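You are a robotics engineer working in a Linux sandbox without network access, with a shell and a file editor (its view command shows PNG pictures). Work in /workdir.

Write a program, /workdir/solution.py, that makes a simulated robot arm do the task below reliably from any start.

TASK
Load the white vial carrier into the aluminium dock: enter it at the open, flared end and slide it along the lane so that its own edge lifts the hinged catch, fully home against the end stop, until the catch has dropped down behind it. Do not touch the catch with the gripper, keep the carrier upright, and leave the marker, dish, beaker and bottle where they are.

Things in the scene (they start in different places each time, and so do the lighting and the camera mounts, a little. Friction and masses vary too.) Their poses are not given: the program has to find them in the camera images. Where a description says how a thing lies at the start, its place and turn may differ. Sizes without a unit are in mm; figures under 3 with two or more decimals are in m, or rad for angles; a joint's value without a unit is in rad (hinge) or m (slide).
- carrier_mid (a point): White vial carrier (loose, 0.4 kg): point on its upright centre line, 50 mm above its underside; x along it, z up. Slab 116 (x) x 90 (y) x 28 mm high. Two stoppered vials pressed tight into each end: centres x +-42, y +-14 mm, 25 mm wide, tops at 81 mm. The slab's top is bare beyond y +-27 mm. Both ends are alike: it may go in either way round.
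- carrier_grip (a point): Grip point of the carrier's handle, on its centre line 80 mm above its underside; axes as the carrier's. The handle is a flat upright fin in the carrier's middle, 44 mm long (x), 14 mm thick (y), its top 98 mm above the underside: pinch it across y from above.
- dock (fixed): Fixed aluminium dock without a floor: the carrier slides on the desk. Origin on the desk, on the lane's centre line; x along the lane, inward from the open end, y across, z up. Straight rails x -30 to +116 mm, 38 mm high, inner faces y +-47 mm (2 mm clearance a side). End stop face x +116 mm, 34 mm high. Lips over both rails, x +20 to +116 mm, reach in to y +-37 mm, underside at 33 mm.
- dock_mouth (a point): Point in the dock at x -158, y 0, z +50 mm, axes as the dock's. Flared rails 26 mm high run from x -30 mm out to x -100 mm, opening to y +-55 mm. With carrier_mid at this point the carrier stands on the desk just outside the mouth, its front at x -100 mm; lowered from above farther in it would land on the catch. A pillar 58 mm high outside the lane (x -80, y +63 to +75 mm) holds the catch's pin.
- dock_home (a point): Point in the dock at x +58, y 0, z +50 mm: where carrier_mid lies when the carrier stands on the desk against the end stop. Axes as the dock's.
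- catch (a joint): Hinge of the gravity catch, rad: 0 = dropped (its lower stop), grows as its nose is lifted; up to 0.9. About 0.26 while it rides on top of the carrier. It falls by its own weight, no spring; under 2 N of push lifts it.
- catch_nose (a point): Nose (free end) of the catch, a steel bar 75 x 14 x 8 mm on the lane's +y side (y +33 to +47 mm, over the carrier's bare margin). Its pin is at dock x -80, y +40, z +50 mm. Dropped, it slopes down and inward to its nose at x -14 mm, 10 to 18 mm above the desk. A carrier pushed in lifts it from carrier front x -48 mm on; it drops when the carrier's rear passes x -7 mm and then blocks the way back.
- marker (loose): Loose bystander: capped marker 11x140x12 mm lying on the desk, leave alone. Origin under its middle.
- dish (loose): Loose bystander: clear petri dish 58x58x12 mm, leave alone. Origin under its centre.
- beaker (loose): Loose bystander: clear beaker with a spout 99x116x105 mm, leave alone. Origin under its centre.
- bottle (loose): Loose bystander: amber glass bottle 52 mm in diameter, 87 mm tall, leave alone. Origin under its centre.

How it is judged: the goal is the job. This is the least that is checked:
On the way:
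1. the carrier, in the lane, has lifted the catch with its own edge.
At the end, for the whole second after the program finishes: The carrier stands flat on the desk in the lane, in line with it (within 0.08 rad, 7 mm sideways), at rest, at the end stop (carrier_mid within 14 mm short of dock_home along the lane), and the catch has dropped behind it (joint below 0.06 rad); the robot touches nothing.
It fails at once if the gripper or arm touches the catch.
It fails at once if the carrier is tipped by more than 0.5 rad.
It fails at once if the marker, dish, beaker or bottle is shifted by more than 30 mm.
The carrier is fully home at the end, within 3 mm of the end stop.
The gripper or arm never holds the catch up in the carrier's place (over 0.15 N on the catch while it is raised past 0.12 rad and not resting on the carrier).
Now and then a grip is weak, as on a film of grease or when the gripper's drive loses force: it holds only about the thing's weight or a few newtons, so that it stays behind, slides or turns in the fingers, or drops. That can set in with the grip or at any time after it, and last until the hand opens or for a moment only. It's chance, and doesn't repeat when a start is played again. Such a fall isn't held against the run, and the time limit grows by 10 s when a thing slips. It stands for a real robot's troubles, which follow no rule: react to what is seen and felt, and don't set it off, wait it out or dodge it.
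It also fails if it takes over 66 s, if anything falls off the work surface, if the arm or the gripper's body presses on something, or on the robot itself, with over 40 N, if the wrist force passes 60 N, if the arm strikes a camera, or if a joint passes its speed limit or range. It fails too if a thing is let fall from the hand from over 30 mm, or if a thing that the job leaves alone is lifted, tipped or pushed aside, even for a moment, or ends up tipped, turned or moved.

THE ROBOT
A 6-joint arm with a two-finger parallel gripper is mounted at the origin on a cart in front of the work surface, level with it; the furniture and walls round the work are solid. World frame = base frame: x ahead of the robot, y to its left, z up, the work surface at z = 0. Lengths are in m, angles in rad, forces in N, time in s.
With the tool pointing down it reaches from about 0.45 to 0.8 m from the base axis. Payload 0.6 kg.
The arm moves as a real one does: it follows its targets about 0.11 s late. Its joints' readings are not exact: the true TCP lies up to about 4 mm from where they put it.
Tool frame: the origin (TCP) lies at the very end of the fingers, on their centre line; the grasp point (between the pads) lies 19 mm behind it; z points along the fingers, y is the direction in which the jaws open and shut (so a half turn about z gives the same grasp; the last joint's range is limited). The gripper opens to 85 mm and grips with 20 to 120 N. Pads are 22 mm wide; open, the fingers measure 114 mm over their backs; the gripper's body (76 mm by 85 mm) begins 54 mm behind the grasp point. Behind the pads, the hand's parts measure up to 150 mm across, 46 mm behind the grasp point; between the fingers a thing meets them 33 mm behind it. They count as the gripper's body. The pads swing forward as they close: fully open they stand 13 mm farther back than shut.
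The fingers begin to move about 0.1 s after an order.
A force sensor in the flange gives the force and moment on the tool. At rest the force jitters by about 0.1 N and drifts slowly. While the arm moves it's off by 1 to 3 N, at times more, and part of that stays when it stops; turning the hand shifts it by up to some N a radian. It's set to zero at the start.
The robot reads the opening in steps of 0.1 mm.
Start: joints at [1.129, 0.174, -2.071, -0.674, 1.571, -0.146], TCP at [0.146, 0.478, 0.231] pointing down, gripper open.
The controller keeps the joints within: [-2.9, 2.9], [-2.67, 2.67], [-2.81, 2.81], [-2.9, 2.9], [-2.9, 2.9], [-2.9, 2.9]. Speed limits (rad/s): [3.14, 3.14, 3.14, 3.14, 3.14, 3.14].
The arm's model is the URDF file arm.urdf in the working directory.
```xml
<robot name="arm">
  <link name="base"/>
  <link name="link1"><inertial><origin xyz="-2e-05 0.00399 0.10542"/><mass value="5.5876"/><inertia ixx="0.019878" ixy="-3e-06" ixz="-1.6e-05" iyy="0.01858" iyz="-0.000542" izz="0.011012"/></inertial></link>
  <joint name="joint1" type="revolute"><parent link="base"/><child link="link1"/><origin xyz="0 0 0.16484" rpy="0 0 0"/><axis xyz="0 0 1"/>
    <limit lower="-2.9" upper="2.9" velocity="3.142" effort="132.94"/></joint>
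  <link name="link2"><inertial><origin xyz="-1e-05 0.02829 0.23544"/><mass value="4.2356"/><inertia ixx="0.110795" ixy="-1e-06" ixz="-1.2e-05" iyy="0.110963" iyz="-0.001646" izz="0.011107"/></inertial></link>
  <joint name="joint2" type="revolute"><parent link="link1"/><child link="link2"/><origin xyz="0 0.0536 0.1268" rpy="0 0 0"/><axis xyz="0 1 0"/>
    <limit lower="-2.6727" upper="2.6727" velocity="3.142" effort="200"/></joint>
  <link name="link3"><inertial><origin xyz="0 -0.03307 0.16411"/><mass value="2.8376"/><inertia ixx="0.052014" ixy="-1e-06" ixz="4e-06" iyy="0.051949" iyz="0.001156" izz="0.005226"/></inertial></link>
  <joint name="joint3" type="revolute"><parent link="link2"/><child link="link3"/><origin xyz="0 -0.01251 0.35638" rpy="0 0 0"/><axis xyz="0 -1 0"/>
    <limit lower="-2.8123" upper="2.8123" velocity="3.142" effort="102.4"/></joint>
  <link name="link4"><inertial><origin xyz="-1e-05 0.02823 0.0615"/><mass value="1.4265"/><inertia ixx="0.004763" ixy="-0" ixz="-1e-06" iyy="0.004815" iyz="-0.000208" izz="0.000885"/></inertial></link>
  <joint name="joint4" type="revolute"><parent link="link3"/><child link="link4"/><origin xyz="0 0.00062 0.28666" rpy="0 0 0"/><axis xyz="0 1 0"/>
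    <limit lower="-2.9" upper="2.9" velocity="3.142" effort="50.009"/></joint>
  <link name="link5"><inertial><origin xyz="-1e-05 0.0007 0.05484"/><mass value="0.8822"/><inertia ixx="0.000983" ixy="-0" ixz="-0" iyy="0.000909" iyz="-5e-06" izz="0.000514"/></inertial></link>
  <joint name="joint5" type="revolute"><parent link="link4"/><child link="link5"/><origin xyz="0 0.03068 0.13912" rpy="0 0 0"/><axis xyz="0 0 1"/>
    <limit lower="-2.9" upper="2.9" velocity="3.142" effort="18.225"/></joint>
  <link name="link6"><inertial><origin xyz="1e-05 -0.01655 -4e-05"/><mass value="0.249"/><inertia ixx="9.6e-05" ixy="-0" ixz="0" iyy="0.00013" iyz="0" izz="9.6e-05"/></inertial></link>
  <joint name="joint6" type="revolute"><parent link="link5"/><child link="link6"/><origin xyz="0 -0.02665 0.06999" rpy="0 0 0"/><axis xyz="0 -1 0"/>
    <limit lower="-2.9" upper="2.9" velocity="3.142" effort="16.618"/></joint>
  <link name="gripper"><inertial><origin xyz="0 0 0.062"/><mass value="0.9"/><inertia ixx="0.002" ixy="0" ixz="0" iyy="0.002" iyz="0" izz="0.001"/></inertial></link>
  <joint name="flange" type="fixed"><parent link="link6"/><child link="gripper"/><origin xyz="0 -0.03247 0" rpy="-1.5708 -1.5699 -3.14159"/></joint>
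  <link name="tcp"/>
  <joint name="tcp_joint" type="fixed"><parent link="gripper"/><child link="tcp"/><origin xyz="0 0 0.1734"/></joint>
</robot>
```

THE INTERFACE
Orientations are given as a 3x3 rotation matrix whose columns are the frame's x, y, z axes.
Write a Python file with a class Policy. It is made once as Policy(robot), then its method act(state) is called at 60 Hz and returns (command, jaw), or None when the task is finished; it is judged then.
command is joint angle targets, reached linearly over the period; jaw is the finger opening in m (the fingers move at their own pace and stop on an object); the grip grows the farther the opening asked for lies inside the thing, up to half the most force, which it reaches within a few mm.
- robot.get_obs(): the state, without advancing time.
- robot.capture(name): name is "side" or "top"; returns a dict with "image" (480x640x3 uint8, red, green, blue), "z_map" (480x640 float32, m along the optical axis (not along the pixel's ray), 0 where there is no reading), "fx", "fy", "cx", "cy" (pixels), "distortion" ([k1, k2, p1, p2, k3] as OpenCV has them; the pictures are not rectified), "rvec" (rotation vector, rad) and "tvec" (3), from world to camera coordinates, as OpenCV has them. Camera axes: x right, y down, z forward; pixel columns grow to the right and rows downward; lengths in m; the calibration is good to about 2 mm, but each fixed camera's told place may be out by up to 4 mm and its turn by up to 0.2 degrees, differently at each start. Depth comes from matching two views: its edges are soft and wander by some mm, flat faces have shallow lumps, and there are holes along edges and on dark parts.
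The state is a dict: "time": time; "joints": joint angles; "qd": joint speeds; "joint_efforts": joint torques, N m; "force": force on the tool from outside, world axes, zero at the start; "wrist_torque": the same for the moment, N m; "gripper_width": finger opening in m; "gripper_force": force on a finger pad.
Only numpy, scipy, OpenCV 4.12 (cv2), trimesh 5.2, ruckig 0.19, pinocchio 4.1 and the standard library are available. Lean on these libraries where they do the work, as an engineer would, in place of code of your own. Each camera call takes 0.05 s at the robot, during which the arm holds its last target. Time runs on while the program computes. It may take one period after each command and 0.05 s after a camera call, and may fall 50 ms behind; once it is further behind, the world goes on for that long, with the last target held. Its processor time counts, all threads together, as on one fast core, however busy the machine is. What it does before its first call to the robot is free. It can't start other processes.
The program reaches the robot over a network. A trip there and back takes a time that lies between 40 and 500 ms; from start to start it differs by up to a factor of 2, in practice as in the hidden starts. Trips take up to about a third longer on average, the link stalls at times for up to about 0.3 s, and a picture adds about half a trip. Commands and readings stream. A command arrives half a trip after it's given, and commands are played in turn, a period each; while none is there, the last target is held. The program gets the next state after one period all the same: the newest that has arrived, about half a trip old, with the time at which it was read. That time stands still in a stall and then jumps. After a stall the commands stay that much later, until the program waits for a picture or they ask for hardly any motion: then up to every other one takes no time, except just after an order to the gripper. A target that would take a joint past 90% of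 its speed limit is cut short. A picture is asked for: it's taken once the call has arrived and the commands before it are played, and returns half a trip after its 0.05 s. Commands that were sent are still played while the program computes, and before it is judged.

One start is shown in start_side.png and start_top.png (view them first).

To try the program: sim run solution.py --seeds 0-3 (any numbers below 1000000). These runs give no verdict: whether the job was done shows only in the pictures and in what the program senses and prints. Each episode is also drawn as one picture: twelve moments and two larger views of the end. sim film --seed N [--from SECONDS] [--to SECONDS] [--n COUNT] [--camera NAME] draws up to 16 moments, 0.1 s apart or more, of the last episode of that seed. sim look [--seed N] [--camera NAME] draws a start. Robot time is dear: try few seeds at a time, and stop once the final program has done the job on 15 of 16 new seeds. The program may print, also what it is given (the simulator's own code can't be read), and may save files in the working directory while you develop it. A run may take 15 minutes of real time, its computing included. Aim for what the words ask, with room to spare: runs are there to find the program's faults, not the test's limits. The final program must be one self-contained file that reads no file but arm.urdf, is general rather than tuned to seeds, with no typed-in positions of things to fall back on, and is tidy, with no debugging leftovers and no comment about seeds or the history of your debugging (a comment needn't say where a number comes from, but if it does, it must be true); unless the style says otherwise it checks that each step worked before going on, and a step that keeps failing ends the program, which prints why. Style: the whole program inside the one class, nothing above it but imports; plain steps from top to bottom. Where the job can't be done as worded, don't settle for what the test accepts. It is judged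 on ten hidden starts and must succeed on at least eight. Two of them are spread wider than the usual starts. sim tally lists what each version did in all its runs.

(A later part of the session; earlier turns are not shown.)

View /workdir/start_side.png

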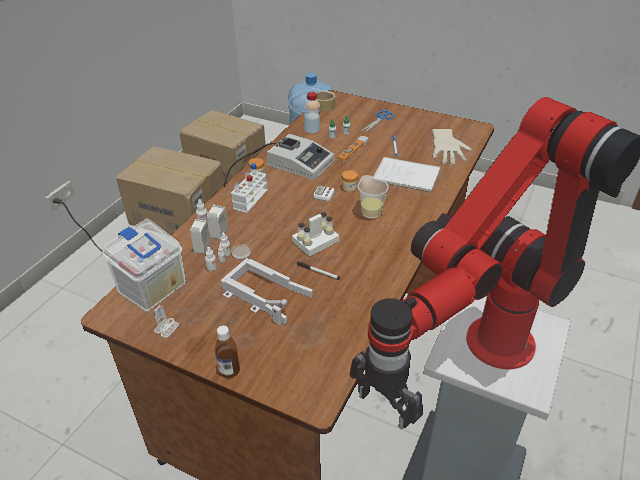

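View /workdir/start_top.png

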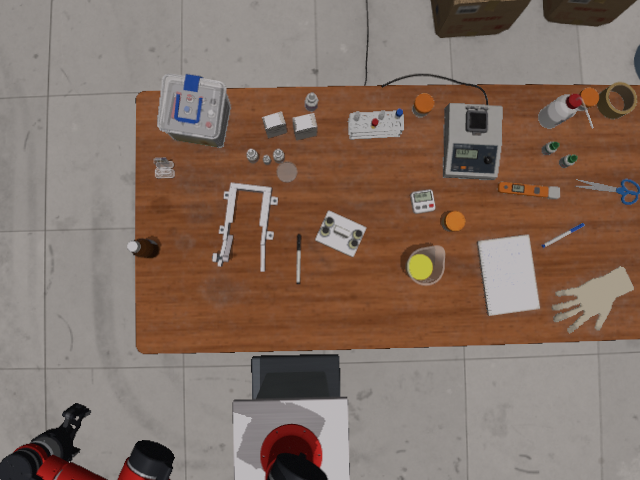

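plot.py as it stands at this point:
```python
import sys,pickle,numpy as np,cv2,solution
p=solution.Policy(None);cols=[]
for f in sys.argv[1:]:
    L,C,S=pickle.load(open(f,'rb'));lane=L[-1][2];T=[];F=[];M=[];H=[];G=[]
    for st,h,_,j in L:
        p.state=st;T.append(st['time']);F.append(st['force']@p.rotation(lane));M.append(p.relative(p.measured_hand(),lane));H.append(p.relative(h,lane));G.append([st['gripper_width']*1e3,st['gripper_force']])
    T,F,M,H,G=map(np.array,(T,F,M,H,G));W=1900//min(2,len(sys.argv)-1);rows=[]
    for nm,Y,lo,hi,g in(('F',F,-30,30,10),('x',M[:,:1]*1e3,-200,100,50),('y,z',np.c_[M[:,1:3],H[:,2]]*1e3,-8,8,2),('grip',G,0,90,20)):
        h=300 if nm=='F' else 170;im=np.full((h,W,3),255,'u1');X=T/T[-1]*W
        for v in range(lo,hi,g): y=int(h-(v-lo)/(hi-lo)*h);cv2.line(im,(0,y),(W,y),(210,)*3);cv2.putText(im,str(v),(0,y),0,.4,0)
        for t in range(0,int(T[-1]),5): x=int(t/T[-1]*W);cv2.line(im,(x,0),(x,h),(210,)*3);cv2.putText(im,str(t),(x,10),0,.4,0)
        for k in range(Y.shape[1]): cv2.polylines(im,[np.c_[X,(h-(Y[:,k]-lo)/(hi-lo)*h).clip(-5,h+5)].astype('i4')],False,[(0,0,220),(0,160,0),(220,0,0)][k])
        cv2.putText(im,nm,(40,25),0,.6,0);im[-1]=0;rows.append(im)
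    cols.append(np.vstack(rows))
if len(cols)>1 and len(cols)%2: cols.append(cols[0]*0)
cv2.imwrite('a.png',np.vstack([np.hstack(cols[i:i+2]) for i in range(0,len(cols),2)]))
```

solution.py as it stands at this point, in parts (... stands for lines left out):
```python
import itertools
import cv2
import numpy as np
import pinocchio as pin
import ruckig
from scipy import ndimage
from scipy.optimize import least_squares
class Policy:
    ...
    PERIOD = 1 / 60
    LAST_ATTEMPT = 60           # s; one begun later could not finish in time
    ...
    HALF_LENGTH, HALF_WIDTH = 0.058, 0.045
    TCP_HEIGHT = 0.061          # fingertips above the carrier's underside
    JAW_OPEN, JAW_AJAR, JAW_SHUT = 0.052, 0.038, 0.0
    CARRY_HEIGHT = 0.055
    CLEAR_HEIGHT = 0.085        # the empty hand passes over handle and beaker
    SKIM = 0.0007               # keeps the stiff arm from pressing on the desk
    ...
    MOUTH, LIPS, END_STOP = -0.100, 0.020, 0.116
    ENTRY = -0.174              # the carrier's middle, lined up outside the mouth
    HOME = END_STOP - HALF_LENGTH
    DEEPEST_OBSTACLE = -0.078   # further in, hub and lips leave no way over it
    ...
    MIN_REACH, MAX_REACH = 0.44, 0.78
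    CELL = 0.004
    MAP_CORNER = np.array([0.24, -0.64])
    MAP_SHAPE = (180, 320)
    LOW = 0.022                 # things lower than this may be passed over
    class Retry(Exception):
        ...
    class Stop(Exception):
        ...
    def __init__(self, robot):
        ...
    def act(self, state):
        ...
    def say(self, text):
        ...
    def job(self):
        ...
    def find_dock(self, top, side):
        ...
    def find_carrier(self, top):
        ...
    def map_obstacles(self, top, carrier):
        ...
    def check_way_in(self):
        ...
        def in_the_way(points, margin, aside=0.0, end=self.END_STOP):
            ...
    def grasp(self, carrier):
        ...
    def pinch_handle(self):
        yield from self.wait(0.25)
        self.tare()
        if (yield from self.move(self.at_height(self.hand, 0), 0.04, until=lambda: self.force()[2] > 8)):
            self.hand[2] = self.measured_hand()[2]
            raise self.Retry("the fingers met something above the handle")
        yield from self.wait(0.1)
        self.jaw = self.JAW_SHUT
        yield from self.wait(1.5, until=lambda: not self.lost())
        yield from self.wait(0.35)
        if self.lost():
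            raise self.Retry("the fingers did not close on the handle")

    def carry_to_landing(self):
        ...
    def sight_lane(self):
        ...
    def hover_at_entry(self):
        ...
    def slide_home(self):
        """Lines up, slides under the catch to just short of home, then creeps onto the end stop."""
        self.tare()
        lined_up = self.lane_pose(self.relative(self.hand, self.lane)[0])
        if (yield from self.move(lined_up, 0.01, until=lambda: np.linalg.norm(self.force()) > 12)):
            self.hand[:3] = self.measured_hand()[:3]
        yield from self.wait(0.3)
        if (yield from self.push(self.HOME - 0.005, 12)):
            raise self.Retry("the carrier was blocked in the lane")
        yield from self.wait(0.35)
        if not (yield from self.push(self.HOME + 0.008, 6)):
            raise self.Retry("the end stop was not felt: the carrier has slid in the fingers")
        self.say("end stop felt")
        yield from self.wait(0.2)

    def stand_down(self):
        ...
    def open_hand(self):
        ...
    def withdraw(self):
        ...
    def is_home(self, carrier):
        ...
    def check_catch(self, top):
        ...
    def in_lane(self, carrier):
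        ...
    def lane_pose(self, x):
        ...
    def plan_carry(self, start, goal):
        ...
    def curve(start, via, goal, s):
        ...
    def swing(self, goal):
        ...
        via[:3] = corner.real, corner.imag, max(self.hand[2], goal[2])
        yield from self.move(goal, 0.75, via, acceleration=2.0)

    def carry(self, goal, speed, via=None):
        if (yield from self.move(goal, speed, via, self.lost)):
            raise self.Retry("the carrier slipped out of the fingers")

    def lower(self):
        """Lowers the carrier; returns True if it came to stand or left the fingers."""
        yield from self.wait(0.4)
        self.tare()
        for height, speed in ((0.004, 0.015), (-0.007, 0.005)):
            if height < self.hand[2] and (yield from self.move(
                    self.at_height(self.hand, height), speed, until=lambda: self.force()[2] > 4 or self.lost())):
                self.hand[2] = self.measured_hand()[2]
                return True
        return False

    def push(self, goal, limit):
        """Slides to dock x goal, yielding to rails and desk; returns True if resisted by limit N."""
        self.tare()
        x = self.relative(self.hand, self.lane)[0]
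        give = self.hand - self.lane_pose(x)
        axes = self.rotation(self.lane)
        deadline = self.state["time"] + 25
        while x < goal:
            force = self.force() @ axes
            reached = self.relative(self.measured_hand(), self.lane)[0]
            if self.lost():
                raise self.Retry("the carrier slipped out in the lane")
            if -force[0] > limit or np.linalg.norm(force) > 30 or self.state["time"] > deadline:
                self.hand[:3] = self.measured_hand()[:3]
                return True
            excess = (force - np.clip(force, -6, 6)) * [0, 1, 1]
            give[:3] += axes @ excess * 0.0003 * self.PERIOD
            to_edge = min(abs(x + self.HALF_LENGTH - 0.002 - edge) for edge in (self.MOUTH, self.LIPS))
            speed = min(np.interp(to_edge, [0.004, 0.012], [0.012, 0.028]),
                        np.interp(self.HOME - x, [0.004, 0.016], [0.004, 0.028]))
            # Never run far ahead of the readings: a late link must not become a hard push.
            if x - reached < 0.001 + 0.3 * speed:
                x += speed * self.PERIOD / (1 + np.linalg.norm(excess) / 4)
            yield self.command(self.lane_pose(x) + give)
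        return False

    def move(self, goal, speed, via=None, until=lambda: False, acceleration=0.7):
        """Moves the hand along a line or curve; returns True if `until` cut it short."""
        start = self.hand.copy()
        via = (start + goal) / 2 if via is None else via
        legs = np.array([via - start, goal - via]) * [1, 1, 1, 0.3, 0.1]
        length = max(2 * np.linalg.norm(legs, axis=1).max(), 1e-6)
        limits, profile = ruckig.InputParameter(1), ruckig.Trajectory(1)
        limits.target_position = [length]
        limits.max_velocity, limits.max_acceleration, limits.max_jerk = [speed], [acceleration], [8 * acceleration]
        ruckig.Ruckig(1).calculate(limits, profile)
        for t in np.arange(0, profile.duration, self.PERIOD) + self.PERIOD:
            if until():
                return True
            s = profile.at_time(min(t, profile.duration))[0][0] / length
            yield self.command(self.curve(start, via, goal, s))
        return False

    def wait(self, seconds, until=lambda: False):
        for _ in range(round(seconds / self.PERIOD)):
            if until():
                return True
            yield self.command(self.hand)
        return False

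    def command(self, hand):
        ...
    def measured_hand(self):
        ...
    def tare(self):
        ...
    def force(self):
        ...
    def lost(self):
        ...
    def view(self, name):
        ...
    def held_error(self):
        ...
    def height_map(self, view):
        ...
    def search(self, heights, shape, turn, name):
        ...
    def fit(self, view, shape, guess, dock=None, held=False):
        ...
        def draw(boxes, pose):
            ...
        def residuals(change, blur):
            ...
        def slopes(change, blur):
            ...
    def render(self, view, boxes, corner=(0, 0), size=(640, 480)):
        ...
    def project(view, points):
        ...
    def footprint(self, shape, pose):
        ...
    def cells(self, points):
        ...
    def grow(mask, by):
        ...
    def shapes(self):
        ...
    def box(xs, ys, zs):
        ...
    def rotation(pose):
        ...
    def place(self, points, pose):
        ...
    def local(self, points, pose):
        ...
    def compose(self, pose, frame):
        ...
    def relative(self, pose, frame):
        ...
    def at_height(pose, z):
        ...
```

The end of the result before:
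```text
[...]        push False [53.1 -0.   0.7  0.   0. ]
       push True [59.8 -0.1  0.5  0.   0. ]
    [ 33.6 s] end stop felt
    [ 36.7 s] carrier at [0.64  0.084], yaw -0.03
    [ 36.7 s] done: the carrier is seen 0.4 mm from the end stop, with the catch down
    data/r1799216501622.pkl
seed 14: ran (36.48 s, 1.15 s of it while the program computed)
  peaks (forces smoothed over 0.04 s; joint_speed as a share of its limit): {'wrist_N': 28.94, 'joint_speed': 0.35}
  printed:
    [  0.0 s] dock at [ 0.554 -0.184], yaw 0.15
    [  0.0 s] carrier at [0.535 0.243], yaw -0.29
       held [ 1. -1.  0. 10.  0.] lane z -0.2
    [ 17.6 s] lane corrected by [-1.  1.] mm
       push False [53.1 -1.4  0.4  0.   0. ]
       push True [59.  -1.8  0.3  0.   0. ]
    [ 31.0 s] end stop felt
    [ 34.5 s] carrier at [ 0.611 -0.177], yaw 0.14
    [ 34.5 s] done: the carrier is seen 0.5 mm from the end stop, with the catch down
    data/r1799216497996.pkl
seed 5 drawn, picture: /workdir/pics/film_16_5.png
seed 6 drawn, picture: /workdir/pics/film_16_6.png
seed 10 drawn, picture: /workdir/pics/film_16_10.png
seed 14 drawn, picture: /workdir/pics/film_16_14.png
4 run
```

```bash
cd /workdir; python plot.py data/r1799216497290.pkl data/r1799216499236.pkl data/r1799216501622.pkl data/r1799216497996.pkl; sim tally
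```

View /workdir/a.png

View /workdir/pics/film_16_10.png

```text
version 1, grab.py: 8 runs, on seeds 0-7; peak wrist force 0 N, highest fall 0 mm, largest shift of a thing to be left alone 0 mm
version 2, sag.py: 2 runs, on seeds 0-1; peak wrist force 3 N, highest fall 0 mm, largest shift of a thing to be left alone 0 mm
version 3, dbg.py: 2 runs, on seeds 0-1; peak wrist force 26 N, highest fall 0 mm, largest shift of a thing to be left alone 0 mm
version 4, dbg.py: 4 runs, on seeds 5-6,10,14; peak wrist force 29 N, highest fall 0 mm, largest shift of a thing to be left alone 0 mm
The program as it stands hasn't run.
```

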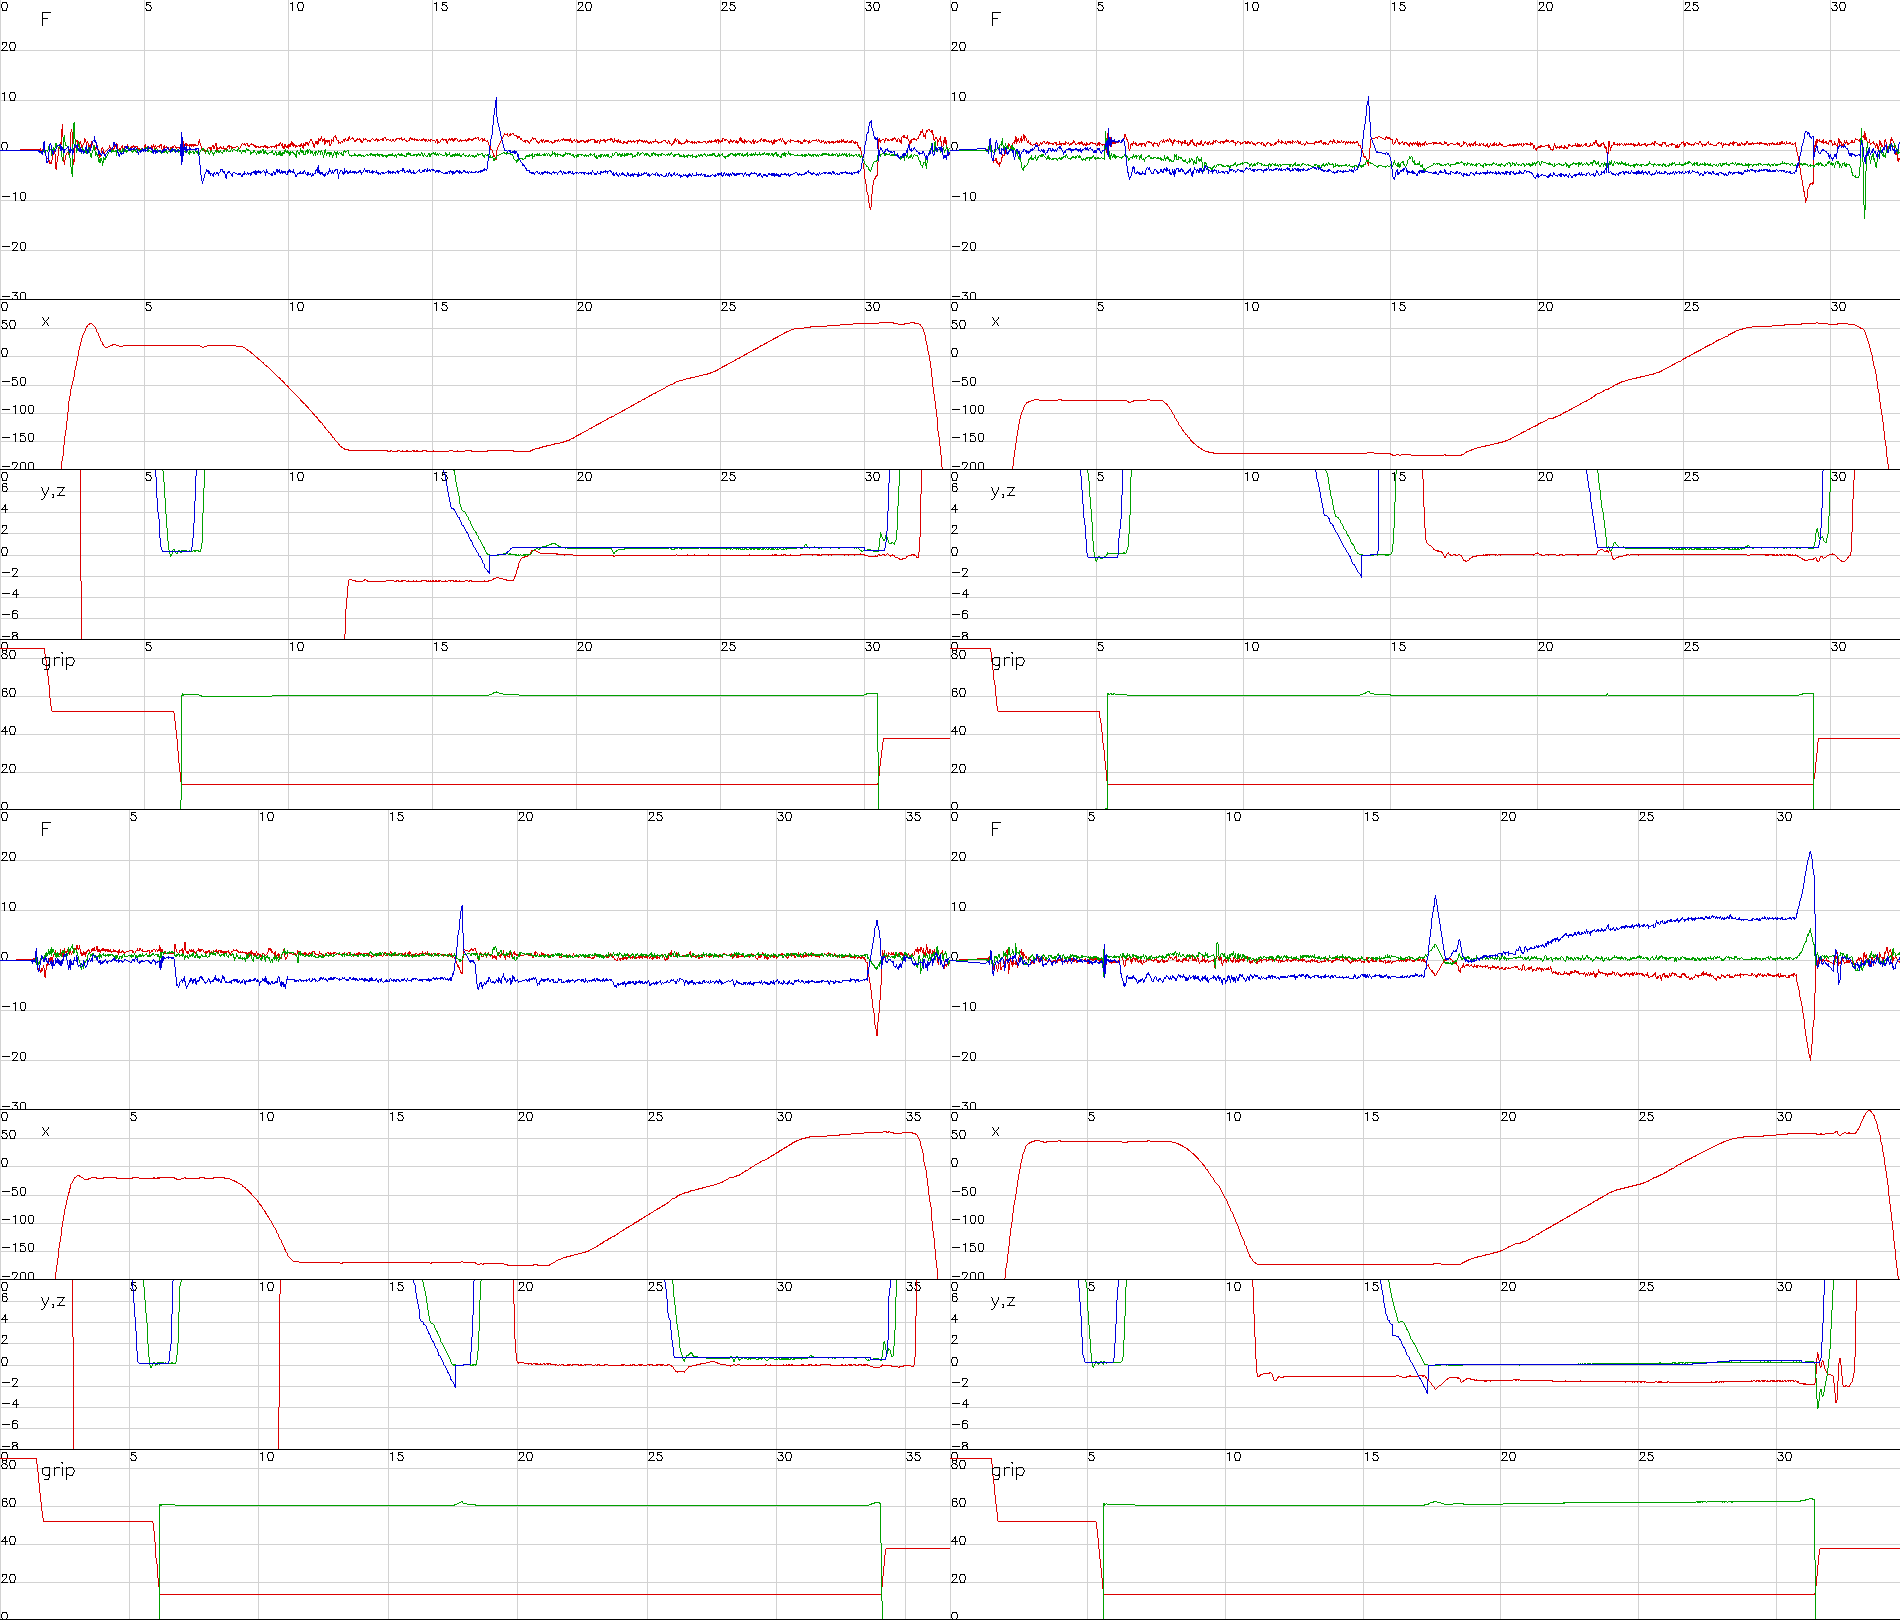

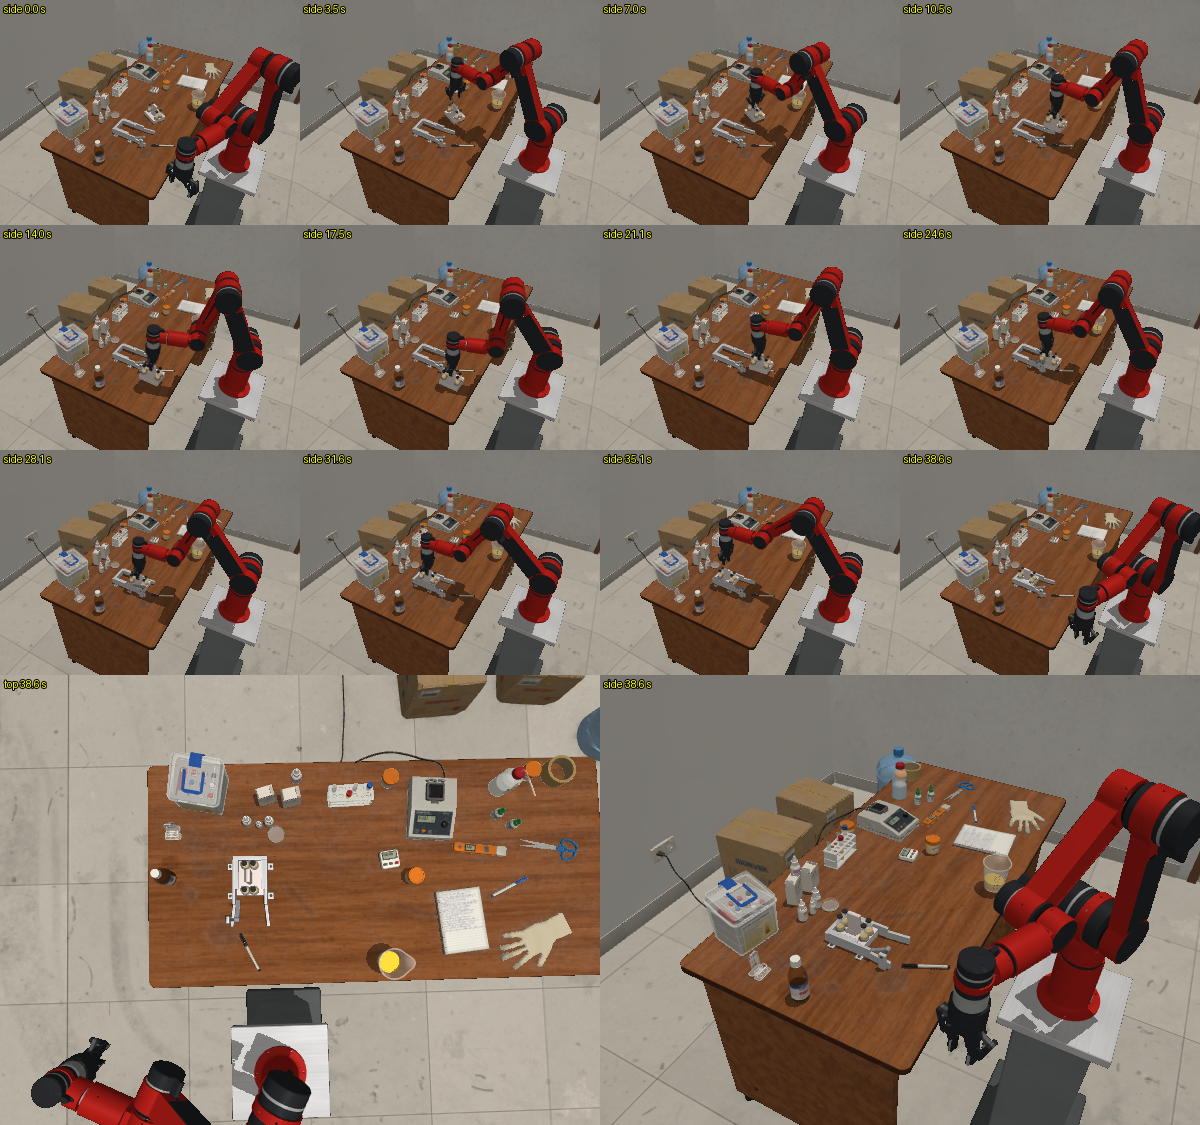

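```bash
cd /workdir; python - <<'E'
s=open('solution.py').read()
def between(a,b,new):
    global s
    i=s.index(a);j=s.index(b,i);s=s[:i]+new+s[j:]
def rep(a,b):
    global s
    assert a in s,a
    s=s.replace(a,b)
between("    def lower(self)","    def push",'''    def lower(self):
        """Lowers the carrier; returns True if it came to stand or left the fingers."""
        yield from self.wait(0.4)
        self.tare()
        while self.hand[2] > -0.007:
            reached = self.measured_hand()[2]
            if self.force()[2] > 4 or self.state["force"][2] > 6 or self.lost():
                self.hand[2] = reached
                return True
            speed = np.interp(self.hand[2], [0.003, 0.007], [0.005, 0.015])
            step = self.paced(speed, reached - self.hand[2])
            yield self.command(self.at_height(self.hand, self.hand[2] - step))
        return False

''')
rep("            excess = (force - np.clip(force, -6, 6)) * [0, 1, 1]\n",
'''            felt = np.array([0, force[1], self.state["force"][2]])
            excess = felt - np.clip(felt, [0, -4, -9], [0, 4, 2])       # the carrier may hang or stand
''')
between("            # Never run far ahead","            yield self.command(self.lane_pose(x) + give)","            x += self.paced(speed, x - reached) / (1 + np.linalg.norm(excess) / 4)\n")
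rep("    def move(self, goal",'''    def paced(self, speed, lead):
        """One period's travel, or none if far ahead of the readings: a late link must not become a hard push."""
        return speed * self.PERIOD if lead < 0.001 + 0.28 * speed else 0.0

    def move(self, goal''')
rep('''        self.tare()
        lined_up''','''        yield from self.wait(0.15)
        self.tare()
        lined_up''')
rep("np.linalg.norm(self.force()) > 12","np.hypot(*self.force()[:2]) > 10")
rep('''        for _ in range(round(seconds / self.PERIOD)):
            if until():
                return True
            yield self.command(self.hand)
        return False
''','''        """Holds still until both commands and readings have gone on that long; True if `until` came first."""
        end = self.state["time"] + seconds
        for tick in itertools.count():
            if until():
                return True
            if tick * self.PERIOD >= seconds and self.state["time"] >= end:
                return False
            yield self.command(self.hand)
''')
open('solution.py','w').write(s)
E
cat solution.py tail.txt > dbg.py
cat dbg.py - > fa.py <<'E'
B2=Policy
class Policy(B2):   # loose fingers in the lane until the hand opens
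    over=False
    def act(s,st):
        r=super().act(st)
        if r and not s.over and any('corrected' in t for _,t in s.S):
            if s.jaw>0: s.over=True
            elif s.relative(s.hand,s.lane)[0]>-.12: return r[0],0.0150
        return r
E
cat dbg.py - > fb.py <<'E'
B2=Policy
class Policy(B2):   # stays behind at the lift; later a block under the catch
    over=False;shut=False;n=0
    def act(s,st):
        r=super().act(st)
        if r and not s.over:
            if s.jaw==0:
                s.shut=True
                if 0.0005<s.hand[2] and s.measured_hand()[2]<.042: return r[0],0.017
            elif s.shut: s.over=True
        return r
    def push(s,g,l):
        s.n+=1
        if s.n==1:
            yield from super().push(-.06,l);return True
        return (yield from super().push(g,l))
    def find_carrier(s,top):
        x,y,z=s.local(top["points"].reshape(-1,3),s.dock).T
        print('   catch',np.median(z[(abs(x+.028)<.01)&(abs(y-.039)<.004)]));return super().find_carrier(top)
E
cat dbg.py - > fc.py <<'E'
B2=Policy
class Policy(B2):   # tightest ramp, and one abort while hovering
    n=0
    def check_way_in(s): super().check_way_in();s.obstacle_end=-.079
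    def hover_at_entry(s):
        yield from super().hover_at_entry();s.n+=1
        if s.n==1: raise s.Retry('injected')
E
sim run fa.py --seeds 2; sim run fb.py --seeds 16; sim run fc.py --seeds 6
```

```text
seed 2: ran (49.6 s, 1.34 s of it while the program computed)
  peaks (forces smoothed over 0.04 s; joint_speed as a share of its limit): {'wrist_N': 17.25, 'joint_speed': 0.3}
  printed:
    [  0.0 s] dock at [0.602 0.169], yaw -0.16
    [  0.0 s] carrier at [ 0.637 -0.071], yaw -1.01
       held [  4.5   3.1   0.  -20.7   0. ] lane z -0.1
    [ 16.7 s] lane corrected by [-4.5 -3.1] mm
       push False [53.1  0.   0.9  0.   0. ]
       push False [66.1  0.   0.9  0.   0. ]
    [ 31.7 s] letting go to look again: the end stop was not felt: the carrier has slid in the fingers
    [ 34.8 s] carrier at [0.65  0.165], yaw -0.18
       held [  2.   -0.4   0.  -26.7   0. ] lane z 0.0
    [ 40.5 s] lane corrected by [-2.   0.4] mm
       push False [53.   0.   0.7  0.   0. ]
       push True [59.1  0.1  0.4  0.   0. ]
    [ 44.6 s] end stop felt
    [ 47.7 s] carrier at [0.658 0.16 ], yaw -0.16
    [ 47.7 s] done: the carrier is seen 0.5 mm from the end stop, with the catch down
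    data/r1799217920155.pkl
seed 2 drawn, picture: /workdir/pics/film_17_2.png
1 run
seed 16: stopped at 66.00 s: out of time (66.0 s, 1.68 s of it while the program computed)
  peaks (forces smoothed over 0.04 s; joint_speed as a share of its limit): {'wrist_N': 14.54, 'joint_speed': 0.38}
  printed:
    [  0.0 s] dock at [0.497 0.232], yaw -0.17
       catch 0.01948964621777749
    [  0.0 s] carrier at [ 0.666 -0.112], yaw 0.19
    [  7.7 s] letting go to look again: the carrier slipped out of the fingers
       catch 0.014326832131458023
    [ 10.7 s] carrier at [ 0.667 -0.119], yaw 0.18
    [ 28.5 s] letting go to look again: the carrier is not seen straight in the hand
       catch 0.015212051428456719
    [ 31.2 s] carrier at [0.304 0.261], yaw -0.18
    [ 43.3 s] letting go to look again: the carrier is not seen straight in the hand
       catch 0.01614408401099232
    [ 45.9 s] carrier at [0.345 0.253], yaw -0.19
       held [  2.3  -4.    0.  -14.    0. ] lane z 0.0
    [ 51.2 s] lane corrected by [-2.3  4. ] mm
       push False [-59.9   0.2   2.6   0.    0. ]
    [ 57.2 s] letting go to look again: the carrier was blocked in the lane
       catch 0.039313967249482884
    [ 59.7 s] carrier at [0.437 0.242], yaw -0.18
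       held [ 1.3 -0.4  0.   6.6  0. ] lane z 0.0
    [ 64.8 s] lane corrected by [-1.3  0.4] mm
seed 16 drawn, picture: /workdir/pics/film_18_16.png
1 run
seed 6: ran (59.68 s, 1.43 s of it while the program computed)
  peaks (forces smoothed over 0.04 s; joint_speed as a share of its limit): {'wrist_N': 8.49, 'joint_speed': 0.39}
  printed:
    [  0.0 s] dock at [ 0.626 -0.097], yaw 0.04
    [  0.0 s] carrier at [0.537 0.172], yaw 0.52
    [  0.0 s] a low thing lies in the way, up to dock x -134 mm: gliding in over it
       held [ 2.2 -6.6  0.  -0.5  0. ] lane z 0.3
    [ 14.3 s] lane corrected by [-2.2  6.6] mm
       held [-1.8  1.1  0.  15.   0. ] lane z 0.3
    [ 16.8 s] letting go to look again: injected
    [ 26.0 s] carrier at [ 0.451 -0.033], yaw 0.03
       held [ 0.3  0.   0.  -3.3  0. ] lane z 0.2
    [ 38.5 s] lane corrected by [-0.3 -0. ] mm
       held [-0.8 -0.2  0.  -6.6  0. ] lane z 0.2
       push False [53.   0.   1.6  0.   0. ]
       push True [59.6 -0.2  2.1  0.   0. ]
    [ 54.4 s] end stop felt
    [ 57.7 s] carrier at [ 0.683 -0.094], yaw 0.03
    [ 57.7 s] done: the carrier is seen 0.7 mm from the end stop, with the catch down
    data/r1799218107604.pkl
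seed 6 drawn, picture: /workdir/pics/film_19_6.png
1 run
```

```bash
cd /workdir; python plot.py data/r1799217920155.pkl data/r1799218107604.pkl; sim tally | tail -4
```

View /workdir/a.png

View /workdir/pics/film_18_16.png

```text
version 5, fa.py: 1 runs, on seeds 2; peak wrist force 17 N, highest fall 0 mm, largest shift of a thing to be left alone 0 mm
version 6, fb.py: 1 runs, on seeds 16; peak wrist force 14 N, highest fall 0 mm, largest shift of a thing to be left alone 0 mm
version 7, fc.py: 1 runs, on seeds 6; peak wrist force 8 N, highest fall 0 mm, largest shift of a thing to be left alone 0 mm
The program as it stands hasn't run.
```

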